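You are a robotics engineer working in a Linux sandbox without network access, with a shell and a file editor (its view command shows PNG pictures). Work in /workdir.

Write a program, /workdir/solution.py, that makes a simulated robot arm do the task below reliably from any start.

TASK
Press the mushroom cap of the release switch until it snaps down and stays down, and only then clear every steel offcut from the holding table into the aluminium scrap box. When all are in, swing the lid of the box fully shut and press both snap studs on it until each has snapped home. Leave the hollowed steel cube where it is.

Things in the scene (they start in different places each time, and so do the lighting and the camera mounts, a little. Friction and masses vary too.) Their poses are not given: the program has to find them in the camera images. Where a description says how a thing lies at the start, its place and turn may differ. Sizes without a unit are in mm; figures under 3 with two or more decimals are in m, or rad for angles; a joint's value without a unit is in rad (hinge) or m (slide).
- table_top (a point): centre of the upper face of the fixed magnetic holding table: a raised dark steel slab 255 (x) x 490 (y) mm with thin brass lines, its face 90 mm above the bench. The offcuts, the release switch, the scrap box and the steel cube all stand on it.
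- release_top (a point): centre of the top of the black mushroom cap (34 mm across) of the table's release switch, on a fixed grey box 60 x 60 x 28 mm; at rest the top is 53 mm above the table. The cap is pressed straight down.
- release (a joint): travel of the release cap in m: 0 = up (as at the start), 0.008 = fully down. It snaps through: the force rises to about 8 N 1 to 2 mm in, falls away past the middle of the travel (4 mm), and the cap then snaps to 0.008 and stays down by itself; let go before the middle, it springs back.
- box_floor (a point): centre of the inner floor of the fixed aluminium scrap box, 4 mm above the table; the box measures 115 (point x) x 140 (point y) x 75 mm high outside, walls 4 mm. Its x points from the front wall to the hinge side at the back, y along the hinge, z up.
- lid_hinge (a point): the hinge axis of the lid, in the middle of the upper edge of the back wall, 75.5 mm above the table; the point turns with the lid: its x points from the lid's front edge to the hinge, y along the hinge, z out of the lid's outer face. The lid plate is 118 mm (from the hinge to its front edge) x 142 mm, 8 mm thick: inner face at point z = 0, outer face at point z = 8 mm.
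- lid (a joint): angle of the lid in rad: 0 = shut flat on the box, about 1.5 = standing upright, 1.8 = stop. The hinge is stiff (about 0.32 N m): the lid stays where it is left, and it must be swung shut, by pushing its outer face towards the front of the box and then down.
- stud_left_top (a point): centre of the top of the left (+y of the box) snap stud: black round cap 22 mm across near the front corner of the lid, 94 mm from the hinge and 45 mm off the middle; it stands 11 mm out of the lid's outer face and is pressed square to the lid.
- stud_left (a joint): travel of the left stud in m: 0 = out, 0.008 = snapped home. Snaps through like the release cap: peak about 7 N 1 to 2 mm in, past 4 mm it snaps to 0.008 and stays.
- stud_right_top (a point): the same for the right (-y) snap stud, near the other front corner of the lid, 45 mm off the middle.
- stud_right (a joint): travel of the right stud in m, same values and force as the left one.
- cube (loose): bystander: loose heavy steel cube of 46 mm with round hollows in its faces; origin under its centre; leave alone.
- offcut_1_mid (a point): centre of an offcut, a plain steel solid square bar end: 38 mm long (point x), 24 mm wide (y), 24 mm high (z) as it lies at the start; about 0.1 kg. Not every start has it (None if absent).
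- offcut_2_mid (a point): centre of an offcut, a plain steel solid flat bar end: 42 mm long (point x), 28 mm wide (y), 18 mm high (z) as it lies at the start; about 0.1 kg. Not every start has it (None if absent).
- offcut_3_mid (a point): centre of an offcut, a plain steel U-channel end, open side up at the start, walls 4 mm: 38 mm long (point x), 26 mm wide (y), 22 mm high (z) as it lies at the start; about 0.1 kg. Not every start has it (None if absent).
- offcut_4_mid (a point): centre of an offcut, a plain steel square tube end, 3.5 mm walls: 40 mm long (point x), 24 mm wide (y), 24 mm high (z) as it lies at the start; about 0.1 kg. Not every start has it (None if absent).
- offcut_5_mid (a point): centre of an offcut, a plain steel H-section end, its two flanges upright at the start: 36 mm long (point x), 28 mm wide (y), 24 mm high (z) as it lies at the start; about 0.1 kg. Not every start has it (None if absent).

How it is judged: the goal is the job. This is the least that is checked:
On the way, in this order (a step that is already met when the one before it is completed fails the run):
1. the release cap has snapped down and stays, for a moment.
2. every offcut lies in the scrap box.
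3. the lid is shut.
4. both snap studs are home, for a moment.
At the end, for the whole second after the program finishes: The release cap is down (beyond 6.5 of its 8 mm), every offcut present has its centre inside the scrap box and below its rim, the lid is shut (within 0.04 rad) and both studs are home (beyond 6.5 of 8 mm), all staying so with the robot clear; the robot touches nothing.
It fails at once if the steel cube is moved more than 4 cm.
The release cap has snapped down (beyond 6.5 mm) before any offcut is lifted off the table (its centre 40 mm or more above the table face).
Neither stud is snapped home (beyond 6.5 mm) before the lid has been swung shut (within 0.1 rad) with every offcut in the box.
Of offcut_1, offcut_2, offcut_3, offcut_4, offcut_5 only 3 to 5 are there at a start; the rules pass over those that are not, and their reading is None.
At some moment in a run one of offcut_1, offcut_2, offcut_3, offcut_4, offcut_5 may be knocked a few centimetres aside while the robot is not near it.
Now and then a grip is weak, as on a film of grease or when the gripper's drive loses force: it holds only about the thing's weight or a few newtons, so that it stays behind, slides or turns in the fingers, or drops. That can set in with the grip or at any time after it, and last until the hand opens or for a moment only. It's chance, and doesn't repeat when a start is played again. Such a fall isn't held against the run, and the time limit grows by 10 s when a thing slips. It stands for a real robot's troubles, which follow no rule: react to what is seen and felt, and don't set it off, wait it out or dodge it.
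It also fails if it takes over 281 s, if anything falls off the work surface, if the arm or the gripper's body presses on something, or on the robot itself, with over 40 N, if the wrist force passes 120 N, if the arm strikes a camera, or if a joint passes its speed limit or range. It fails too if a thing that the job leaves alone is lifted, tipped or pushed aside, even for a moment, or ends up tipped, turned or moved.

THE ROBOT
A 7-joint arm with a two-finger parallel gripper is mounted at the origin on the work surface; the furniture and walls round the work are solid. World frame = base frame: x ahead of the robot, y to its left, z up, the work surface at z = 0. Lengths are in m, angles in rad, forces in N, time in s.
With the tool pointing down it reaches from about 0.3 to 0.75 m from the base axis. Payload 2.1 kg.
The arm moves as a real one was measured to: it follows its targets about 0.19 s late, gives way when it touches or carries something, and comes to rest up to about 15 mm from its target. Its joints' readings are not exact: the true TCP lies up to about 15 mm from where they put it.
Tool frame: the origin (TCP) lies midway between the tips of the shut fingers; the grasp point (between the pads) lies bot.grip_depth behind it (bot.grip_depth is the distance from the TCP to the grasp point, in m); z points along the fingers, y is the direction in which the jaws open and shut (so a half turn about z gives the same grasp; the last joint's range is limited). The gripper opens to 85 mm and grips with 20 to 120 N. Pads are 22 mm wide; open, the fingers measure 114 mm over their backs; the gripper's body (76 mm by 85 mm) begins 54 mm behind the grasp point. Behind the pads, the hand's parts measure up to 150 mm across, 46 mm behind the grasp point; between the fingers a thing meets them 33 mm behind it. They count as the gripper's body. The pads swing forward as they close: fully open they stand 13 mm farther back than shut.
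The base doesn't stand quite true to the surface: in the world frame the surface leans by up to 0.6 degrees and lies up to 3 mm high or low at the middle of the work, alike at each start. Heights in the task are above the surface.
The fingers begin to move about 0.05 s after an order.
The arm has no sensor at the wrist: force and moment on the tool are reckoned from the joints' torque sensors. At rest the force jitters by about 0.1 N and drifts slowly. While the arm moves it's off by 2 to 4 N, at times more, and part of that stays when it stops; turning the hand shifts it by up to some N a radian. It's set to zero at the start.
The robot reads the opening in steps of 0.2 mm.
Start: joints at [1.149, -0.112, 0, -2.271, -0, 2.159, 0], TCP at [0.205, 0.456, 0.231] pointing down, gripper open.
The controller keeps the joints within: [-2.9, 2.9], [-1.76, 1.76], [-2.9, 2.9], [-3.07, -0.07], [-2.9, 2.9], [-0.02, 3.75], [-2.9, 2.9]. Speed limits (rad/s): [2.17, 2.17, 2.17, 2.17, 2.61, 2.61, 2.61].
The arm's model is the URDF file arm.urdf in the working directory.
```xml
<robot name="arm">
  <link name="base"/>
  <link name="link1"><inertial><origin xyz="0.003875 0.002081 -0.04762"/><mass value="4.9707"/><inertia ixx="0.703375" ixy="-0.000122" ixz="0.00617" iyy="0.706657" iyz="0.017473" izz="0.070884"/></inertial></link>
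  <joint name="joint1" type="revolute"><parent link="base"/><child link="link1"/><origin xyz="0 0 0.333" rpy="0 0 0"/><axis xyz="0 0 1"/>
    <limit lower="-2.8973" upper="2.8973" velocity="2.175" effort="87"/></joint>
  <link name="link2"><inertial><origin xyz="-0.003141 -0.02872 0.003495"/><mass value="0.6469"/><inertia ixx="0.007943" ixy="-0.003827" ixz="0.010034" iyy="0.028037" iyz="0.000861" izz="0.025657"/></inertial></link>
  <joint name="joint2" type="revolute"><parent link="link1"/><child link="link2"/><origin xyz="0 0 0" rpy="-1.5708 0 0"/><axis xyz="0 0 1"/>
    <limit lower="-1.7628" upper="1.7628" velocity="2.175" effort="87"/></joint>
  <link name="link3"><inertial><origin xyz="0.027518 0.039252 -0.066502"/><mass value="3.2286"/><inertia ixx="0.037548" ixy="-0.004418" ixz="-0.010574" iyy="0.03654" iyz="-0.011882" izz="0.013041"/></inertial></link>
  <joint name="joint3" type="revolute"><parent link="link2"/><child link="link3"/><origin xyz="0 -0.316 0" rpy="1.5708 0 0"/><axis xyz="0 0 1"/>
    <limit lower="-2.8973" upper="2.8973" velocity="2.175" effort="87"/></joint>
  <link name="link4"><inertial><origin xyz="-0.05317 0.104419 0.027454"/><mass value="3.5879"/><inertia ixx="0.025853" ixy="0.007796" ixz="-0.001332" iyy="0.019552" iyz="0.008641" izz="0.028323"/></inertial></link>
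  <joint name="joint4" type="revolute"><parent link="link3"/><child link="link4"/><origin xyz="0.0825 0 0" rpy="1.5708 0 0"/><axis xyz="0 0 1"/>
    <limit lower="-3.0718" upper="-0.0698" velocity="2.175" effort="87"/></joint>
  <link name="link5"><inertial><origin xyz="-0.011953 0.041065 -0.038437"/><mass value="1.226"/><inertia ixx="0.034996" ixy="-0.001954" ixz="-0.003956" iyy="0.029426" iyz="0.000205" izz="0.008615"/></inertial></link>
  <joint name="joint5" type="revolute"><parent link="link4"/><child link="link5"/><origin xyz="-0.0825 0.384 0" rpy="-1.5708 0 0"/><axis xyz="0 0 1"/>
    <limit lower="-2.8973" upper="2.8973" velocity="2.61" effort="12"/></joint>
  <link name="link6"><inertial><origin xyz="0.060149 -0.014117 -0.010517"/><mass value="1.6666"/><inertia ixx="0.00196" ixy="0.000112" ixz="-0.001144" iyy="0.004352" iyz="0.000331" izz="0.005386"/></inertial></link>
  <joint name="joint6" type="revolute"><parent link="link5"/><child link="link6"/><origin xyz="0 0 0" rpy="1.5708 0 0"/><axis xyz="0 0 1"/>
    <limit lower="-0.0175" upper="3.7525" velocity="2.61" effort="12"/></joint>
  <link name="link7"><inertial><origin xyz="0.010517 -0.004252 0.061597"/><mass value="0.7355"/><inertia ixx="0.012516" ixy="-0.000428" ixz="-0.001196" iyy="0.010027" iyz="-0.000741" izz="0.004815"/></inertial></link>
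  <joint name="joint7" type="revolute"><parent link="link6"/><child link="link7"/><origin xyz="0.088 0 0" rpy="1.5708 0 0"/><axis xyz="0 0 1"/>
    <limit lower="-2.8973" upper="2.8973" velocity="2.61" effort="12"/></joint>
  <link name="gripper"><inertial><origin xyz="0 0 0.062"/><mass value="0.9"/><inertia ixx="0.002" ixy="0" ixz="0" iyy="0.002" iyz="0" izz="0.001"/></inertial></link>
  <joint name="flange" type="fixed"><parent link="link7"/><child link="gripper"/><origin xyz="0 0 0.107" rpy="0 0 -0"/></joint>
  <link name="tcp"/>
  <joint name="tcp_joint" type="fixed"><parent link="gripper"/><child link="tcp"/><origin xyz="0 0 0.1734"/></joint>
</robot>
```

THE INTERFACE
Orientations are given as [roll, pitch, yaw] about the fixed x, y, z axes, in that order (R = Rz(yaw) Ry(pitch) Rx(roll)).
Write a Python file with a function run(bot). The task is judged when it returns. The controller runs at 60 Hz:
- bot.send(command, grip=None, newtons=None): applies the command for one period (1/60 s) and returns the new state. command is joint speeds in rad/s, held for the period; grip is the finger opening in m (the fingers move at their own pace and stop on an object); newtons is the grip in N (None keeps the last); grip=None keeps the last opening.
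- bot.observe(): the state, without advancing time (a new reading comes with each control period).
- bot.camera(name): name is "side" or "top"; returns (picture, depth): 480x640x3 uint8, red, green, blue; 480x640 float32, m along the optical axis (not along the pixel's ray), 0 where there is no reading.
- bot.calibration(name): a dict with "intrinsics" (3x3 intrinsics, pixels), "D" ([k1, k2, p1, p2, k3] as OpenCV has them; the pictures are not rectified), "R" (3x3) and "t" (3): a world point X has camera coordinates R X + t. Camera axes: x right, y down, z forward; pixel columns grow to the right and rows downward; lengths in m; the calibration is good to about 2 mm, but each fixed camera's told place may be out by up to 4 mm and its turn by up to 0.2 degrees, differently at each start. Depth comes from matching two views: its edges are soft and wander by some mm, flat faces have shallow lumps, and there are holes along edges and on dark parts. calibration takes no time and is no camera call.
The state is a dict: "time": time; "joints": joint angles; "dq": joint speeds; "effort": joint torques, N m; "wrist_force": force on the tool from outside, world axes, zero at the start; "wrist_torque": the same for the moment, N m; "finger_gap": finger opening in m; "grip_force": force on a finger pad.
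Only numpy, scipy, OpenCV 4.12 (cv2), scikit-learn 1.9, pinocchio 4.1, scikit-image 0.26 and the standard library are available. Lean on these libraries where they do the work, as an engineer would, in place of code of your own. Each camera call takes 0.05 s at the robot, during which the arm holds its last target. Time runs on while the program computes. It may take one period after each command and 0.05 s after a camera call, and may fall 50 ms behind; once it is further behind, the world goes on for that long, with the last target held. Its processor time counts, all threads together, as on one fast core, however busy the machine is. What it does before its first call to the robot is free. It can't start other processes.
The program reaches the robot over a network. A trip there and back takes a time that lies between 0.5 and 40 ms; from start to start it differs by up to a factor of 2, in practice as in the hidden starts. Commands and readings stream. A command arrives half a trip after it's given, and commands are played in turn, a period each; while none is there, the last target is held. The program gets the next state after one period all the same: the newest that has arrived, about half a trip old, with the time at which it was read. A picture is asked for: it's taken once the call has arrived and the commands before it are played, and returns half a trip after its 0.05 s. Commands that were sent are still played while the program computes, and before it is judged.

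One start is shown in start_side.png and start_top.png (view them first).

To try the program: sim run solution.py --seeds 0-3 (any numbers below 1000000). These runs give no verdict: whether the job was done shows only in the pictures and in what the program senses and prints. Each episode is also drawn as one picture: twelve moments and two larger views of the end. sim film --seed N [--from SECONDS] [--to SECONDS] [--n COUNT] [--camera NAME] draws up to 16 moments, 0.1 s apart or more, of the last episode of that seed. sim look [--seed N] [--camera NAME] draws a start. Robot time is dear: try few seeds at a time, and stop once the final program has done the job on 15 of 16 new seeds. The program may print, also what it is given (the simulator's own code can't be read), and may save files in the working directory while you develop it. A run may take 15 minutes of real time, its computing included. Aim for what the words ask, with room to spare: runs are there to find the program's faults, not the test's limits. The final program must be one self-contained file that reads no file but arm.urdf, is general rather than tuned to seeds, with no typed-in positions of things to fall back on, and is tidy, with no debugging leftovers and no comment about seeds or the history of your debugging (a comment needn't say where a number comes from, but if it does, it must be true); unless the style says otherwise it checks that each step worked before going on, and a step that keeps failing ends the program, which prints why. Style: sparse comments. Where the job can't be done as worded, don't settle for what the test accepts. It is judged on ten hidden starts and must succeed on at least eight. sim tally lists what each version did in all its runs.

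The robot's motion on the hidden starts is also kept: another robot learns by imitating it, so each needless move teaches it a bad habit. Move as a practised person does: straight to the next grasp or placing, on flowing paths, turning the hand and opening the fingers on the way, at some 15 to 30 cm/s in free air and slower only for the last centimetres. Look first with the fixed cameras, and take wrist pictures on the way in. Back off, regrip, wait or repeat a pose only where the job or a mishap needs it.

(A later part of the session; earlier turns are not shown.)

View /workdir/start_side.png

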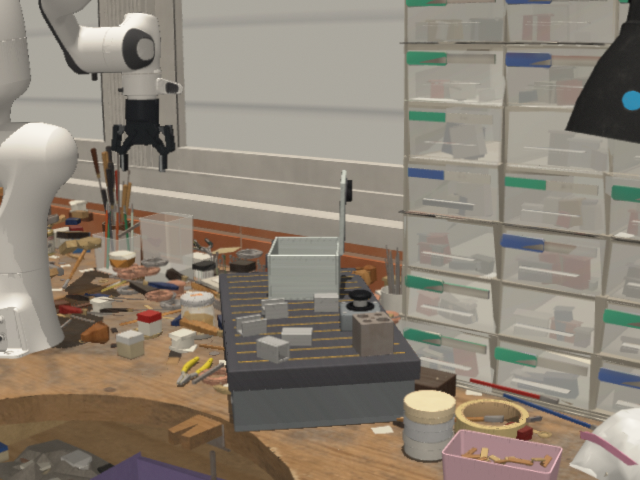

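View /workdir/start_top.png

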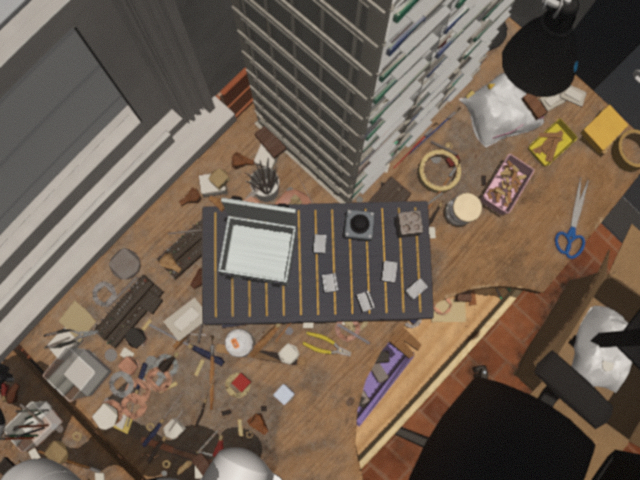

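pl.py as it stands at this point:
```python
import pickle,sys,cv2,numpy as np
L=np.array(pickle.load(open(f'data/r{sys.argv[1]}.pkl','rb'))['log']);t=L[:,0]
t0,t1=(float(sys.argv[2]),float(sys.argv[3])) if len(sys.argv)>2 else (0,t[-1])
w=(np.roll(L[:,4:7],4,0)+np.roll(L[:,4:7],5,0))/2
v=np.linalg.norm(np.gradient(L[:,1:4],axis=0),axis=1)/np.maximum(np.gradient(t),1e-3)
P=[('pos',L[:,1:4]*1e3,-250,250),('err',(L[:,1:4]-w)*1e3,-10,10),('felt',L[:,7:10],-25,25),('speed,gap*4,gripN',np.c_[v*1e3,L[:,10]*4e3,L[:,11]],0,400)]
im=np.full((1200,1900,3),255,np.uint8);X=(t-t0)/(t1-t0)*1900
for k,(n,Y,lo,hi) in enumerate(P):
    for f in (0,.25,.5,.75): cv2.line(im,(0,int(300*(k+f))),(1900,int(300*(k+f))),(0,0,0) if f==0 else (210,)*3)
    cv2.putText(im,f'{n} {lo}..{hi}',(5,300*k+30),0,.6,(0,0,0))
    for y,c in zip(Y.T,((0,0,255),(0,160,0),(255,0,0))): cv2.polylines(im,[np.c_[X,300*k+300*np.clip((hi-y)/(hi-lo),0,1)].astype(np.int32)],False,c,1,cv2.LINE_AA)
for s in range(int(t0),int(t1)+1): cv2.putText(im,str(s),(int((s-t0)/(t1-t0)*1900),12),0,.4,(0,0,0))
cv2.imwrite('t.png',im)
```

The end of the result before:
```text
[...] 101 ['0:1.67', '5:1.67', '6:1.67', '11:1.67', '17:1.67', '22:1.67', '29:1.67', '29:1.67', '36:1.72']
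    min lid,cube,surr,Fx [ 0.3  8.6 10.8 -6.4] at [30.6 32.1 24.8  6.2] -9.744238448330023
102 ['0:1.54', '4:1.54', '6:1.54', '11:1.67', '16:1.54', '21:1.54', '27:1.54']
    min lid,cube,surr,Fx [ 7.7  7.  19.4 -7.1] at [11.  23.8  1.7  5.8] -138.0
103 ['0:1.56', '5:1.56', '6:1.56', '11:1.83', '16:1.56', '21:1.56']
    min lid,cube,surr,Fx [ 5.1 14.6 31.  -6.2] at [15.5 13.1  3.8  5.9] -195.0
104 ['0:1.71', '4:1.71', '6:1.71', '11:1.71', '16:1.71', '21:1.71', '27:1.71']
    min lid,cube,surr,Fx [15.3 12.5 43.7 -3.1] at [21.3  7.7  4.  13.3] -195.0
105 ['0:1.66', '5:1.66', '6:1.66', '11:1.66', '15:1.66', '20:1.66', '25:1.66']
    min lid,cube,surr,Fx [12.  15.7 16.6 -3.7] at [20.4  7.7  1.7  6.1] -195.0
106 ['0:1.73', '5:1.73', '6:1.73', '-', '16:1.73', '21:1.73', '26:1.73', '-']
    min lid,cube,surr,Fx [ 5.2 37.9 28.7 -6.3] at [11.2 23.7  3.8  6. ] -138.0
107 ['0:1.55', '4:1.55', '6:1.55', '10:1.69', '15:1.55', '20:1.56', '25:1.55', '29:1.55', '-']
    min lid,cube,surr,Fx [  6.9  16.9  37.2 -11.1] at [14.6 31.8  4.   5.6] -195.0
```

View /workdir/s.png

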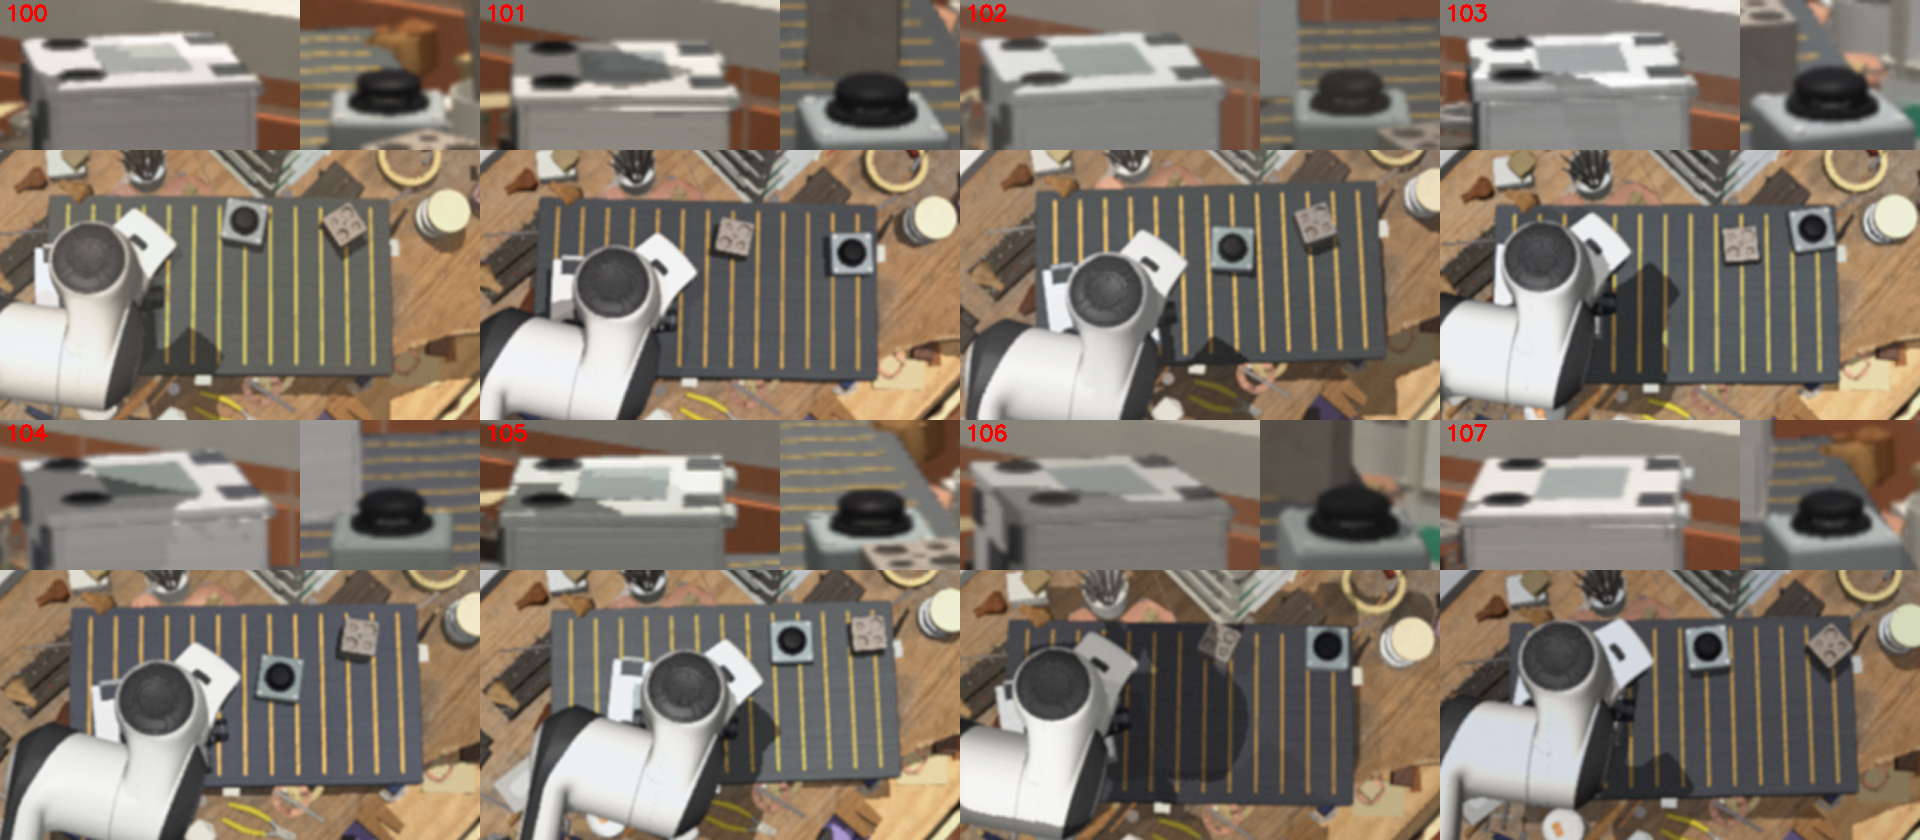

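```bash
cd /workdir; awk '/^seed 101:/,/KEY/' run.log | cut -c1-165; grep -h -m99 -E "^ +[56]\.[0-9]+ follow touched" all.log | cut -c1-120; python3 - <<'E'
import pickle,cv2,numpy as np
d=pickle.load(open('data/r101.pkl','rb'));T=[x for x in d['shots'] if x[0]=='top']
cv2.imwrite('s.png',np.hstack([cv2.resize(T[i][2][0][160:340,180:460,::-1],None,fx=2.4,fy=2.4,interpolation=2) for i in (0,5,7)]))
E
python3 pl.py 101 21 37;  sim film --seed 101 --from 23 --to 35 --n 16 --camera side
```

View /workdir/s.png

View /workdir/t.png

```text
seed 101: ran (44.84 s, 2.29 s of it while the program computed)
  peaks (forces smoothed over 0.04 s; joint_speed as a share of its limit): {'wrist_N': 22.13, 'joint_speed': 0.56}
  printed:
     0.62 find_offcuts 5/5 [-58, -147, 44, 30, 22] [-32, -215, 42, 27, 25] [-93, -75, 38, 30, 22] [13, -129, 40, 28, 22] [87, 8, 40, 26, 22]
     0.62 correct [(0.148, -4.2), (0.1734, -8.8)] [ 2.   5.   2.  -5.3  0.6 -3.1  0.  -1.6 -0.3 -3.5]
     4.78 follow there at [  45.7 -220.3   80. ] err [0.2 0.8 0.3] ori [-11.5  -1.7  -8.4] F [-0.3  0.2  0.8] gap 0.0
     4.91 correct [(0.348, 1.2), (0.348, 1.4), (0.148, 0.3), (0.062, -0.7), (0.1734, 1.0)] [ 2.   3.7  1.9 -6.5 -0.2 -7.8 -0.  -1.  -1.8 -2.4]
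     6.22 follow touched at [  44.6 -219.4   42.6] err [-0.9  1.6 30.9] ori [-11.5  -1.7  -8.4] F [-8.6  6.7 23. ] gap -0.0
     6.22 correct [(0.0, 4.1)] [ 2.1  1.9  1.7 -7.6 -2.4 -5.9  0.  -1.  -2.4 -0.8]
     6.28 find_offcuts 1/5 [87, 8, 40, 26, 22] [-58, -147, 44, 30, 22] [-32, -215, 42, 27, 25] [-93, -75, 38, 30, 22] [13, -129, 40, 28, 22]
     8.38 follow there at [  12.8 -129.1    4.4] err [-0.2  0.1  0.4] ori [-76.7   0.    0. ] F [ 0.3 -0.9 -1.3] gap 54.4
     8.71 grip 24.8 52N err [ 0.4 -0.2  0.5] F [-0.5 -0.8 -0.9]
    11.14 follow there at [-10.2  91.3  19.2] err [ 1.2 -0.7  0.6] ori [ -0.5 -13.8  -6.8] F [ 0.6 -0.4 -1.4] gap 24.8
    11.31 find_offcuts 4/4 [87, 8, 40, 26, 22] [-58, -147, 44, 30, 22] [-32, -215, 42, 27, 25] [-93, -75, 38, 30, 22]
    13.78 follow there at [-92.7 -74.5   4.4] err [0.5 0.8 0.4] ori [-56.   0.   0.] F [-0.7  0.  -0.3] gap 55.8
    14.11 grip 27.0 49N err [0.7 0.3 0.5] F [ 0.1  0.2 -0.8]
    16.37 follow there at [-10.  144.1  18.7] err [0.9 0.  0.2] ori [ -0.5  13.6 -13.9] F [ 0.2  0.1 -0.5] gap 27.0
    16.53 find_offcuts 3/3 [87, 8, 40, 26, 22] [-58, -147, 44, 30, 22] [-32, -215, 42, 27, 25]
    19.21 follow there at [ -58.2 -146.7    4.4] err [-0.3  0.   0.4] ori [-65.3   0.    0. ] F [-0.6 -0.7 -1.2] gap 55.8
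    19.54 grip 26.6 51N err [-0.1 -0.5  0.5] F [ 0.2 -0.1 -1. ]
    21.94 follow there at [-56.  144.5  18.6] err [ 1.  -0.   0.1] ori [-0.5 13.8 -0.1] F [-1.5 -0.2 -0.1] gap 26.6
    22.11 find_offcuts 2/2 [87, 8, 40, 26, 22] [-32, -215, 42, 27, 25]
    24.82 follow there at [ -26.9 -210.4    4.4] err [-0.3  0.3  0.4] ori [40.6  0.   0. ] F [-0.3  0.3 -1. ] gap 52.7
    25.15 grip 23.2 51N err [ 0.2 -0.1  0.3] F [-0.5  0.5  2. ]
    27.13 follow touched at [-54.9 105.3  76. ] err [ 2.5 12.9 57.7] ori [ -0.5 -13.8   0.1] F [-0.5  2.  17. ] gap 22.9
    28.82 follow there at [-93.5 284.7 129.9] err [ 0.7 -0.3 -0.1] ori [0. 0. 0.] F [-0.1 -0.7  0.3] gap 40.0
    28.87 find_offcuts 1/1 [87, 8, 40, 26, 22]
    28.98 find_offcuts 1/1 [87, 8, 40, 26, 22]
    32.05 follow there at [93.5  6.6 13.1] err [0.1 0.1 0.3] ori [-16.3 -16.5   4.8] F [0.1 0.4 0.5] gap 52.0
    32.37 grip 24.7 48N err [ 0.6 -0.5  0.7] F [-0.   0.   0.8]
    35.66 follow there at [-33.9 118.1  47.8] err [ 0.3 -0.2  0.2] ori [-0.5  0.   0. ] F [ 0.2  0.5 -1.1] gap 24.7
    35.83 find_offcuts 0/0 
    39.35 follow touched at [-60.1 119.2  84.5] err [-0.4  0.7 36. ] ori [-0.5  0.   0. ] F [-5.   0.6 11.5] gap -0.0
    40.85 follow touched at [-71.2 163.6  87.4] err [-0.9 -0.  35.9] ori [-0.5  0.   0. ] F [-9.   0.4 22.4] gap 0.0
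    42.53 follow touched at [-71.7  74.5  87. ] err [-0.6  1.  35.5] ori [-0.5  0.   0. ] F [-7.8  2.1 24.2] gap 0.0
    43.32 follow there at [-73.6  74.5 147.1] err [-1.7 -0.1  0.3] ori [-0.5  0.1  0. ] F [ 0.   0.2 -0.6] gap 0.0
    END 43.3
    43.44 correct [(0.348, 1.5), (0.348, -1.0), (0.148, -0.2), (0.062, 0.1), (0.1734, -2.1)] [  0.7  -0.6   3.2  -9.   -0.9 -10.4  -0.    0.2  -1.7  -2.5]
    CUBE [0. 0.] 0.0
    KEY 786362
     5.60 follow touched at [ 73.1 -44.3  45.2] err [-0.9  1.4 32.5] ori [  0.    0.  -14.3] F [-12.7   4.5  24. ] gap -
     5.62 follow touched at [ 72.4 -44.8  45.8] err [-1.5  1.3 33.6] ori [  0.    0.  -11.5] F [-9.3  3.2 20.8] gap -0.0
     5.82 follow touched at [  67.5 -191.3   47.1] err [-0.9  0.7 37.1] ori [0. 0. 0.] F [-5.9  2.9 23.9] gap -0.0
     5.42 follow touched at [ 58.2 -35.8  45. ] err [-1.5  1.1 33.3] ori [ 0.   0.  -8.6] F [-10.8   3.7  22.5] gap -0.0
     6.01 follow touched at [  67.  -185.2   44.2] err [-0.3  1.4 34.2] ori [0. 0. 0.] F [-6.4  4.2 22.3] gap -0.0
     5.58 follow touched at [ 81.7 -37.4  46.3] err [-1.5  1.5 33.6] ori [  0.    0.  -14.3] F [-10.9   4.6  21.9] gap -
     5.74 follow touched at [  15.5 -195.6   46.9] err [-0.4  1.6 36.9] ori [0. 0. 0.] F [-4.1  3.5 18.5] gap -0.0
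     5.77 follow touched at [ 69.8 -51.1  45. ] err [-1.5  1.5 32.8] ori [  0.    0.  -11.5] F [-9.1  4.9 20.5] gap -0.0
     5.98 follow touched at [  77.5 -174.9   45.8] err [-0.5  1.3 35.8] ori [0. 0. 0.] F [-5.9  2.4 18.4] gap -0.0
     5.59 follow touched at [ 61.2 -53.9  43.9] err [-1.4  1.7 32.3] ori [ 0.   0.  -8.6] F [-7.7  4.5 19.1] gap -0.0
     5.99 follow touched at [  81.1 -173.5   43. ] err [-1.1  0.4 33. ] ori [0. 0. 0.] F [-5.5  5.2 18.9] gap -0.0
     5.33 follow touched at [ 21.5 -83.3  46.2] err [-0.9  1.3 36.2] ori [0. 0. 0.] F [-7.   3.8 21.7] gap -0.0
     5.67 follow touched at [  69.1 -201.1   45.9] err [-1.3 -0.1 35.9] ori [0. 0. 0.] F [-5.9  4.4 22.3] gap -0.0
     5.82 follow touched at [  87.2 -169.6   45.2] err [-0.8  0.8 35.2] ori [0. 0. 0.] F [-6.6  3.  24.8] gap -0.0
     5.62 follow touched at [  77.2 -186.5   46.5] err [-0.4  1.4 36.5] ori [0. 0. 0.] F [-7.3  3.9 22.3] gap -0.0
     5.52 follow touched at [ 62.7 -54.   46.2] err [-1.2  1.6 34. ] ori [  0.    0.  -11.5] F [-9.5  4.5 24. ] gap -0.0
     5.36 follow touched at [ 75.  -31.8  45.8] err [-1.5  1.7 33.1] ori [  0.    0.  -14.3] F [-10.9   3.7  21.5] gap -
     5.82 follow touched at [  69.3 -200.9   45.9] err [-1.2  0.1 35.9] ori [0. 0. 0.] F [-6.3  3.7 23. ] gap -0.0
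     5.72 follow touched at [  87.1 -169.6   45.3] err [-0.8  0.8 35.3] ori [0. 0. 0.] F [-6.7  3.5 24.1] gap -0.0
     5.68 follow touched at [  77.2 -186.5   46.6] err [-0.4  1.4 36.6] ori [0. 0. 0.] F [-7.1  3.7 23.3] gap -0.0
     5.49 follow touched at [ 21.5 -83.4  46.3] err [-0.9  1.2 36.3] ori [0. 0. 0.] F [-6.3  3.8 21.5] gap -0.0
     5.39 follow touched at [ 21.3 -83.2  46.3] err [-0.9  1.2 36.3] ori [0. 0. 0.] F [-6.9  3.6 21.2] gap -0.0
     5.44 follow touched at [ 79.2 -34.2  45. ] err [-1.6  1.5 32.3] ori [  0.    0.  -14.3] F [-10.3   3.5  22.2] gap -
     6.22 follow touched at [  44.6 -219.4   42.6] err [-0.9  1.6 30.9] ori [-11.5  -1.7  -8.4] F [-8.6  6.7 23. ] gap -
     5.72 follow touched at [ 27.3 -32.2  45.8] err [-1.2  0.2 35.2] ori [ 0.   0.  -2.9] F [-9.4  2.7 26.7] gap -0.0
     5.88 follow touched at [  85.8 -206.2   48. ] err [-1.2  0.7 38. ] ori [0. 0. 0.] F [-6.2  3.5 20. ] gap -0.0
     5.51 follow touched at [ 18.9 -47.1  45.4] err [-0.4  1.6 35.4] ori [0. 0. 0.] F [-7.3  3.4 25.3] gap -0.0
     5.97 follow touched at [ 66.1 -96.   47.2] err [-1.2  0.3 37.2] ori [0. 0. 0.] F [-7.7  3.2 21.6] gap -0.0
     5.96 follow touched at [  87.3 -204.6   44.9] err [-0.6  0.7 34.9] ori [0. 0. 0.] F [-6.3  3.8 25.4] gap -0.0
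     5.56 follow touched at [ 72.3 -37.6  43.6] err [-1.6  1.4 30.9] ori [  0.    0.  -14.3] F [-11.1   4.1  23.4] gap -
picture: /workdir/pics/part_3_101.png
```

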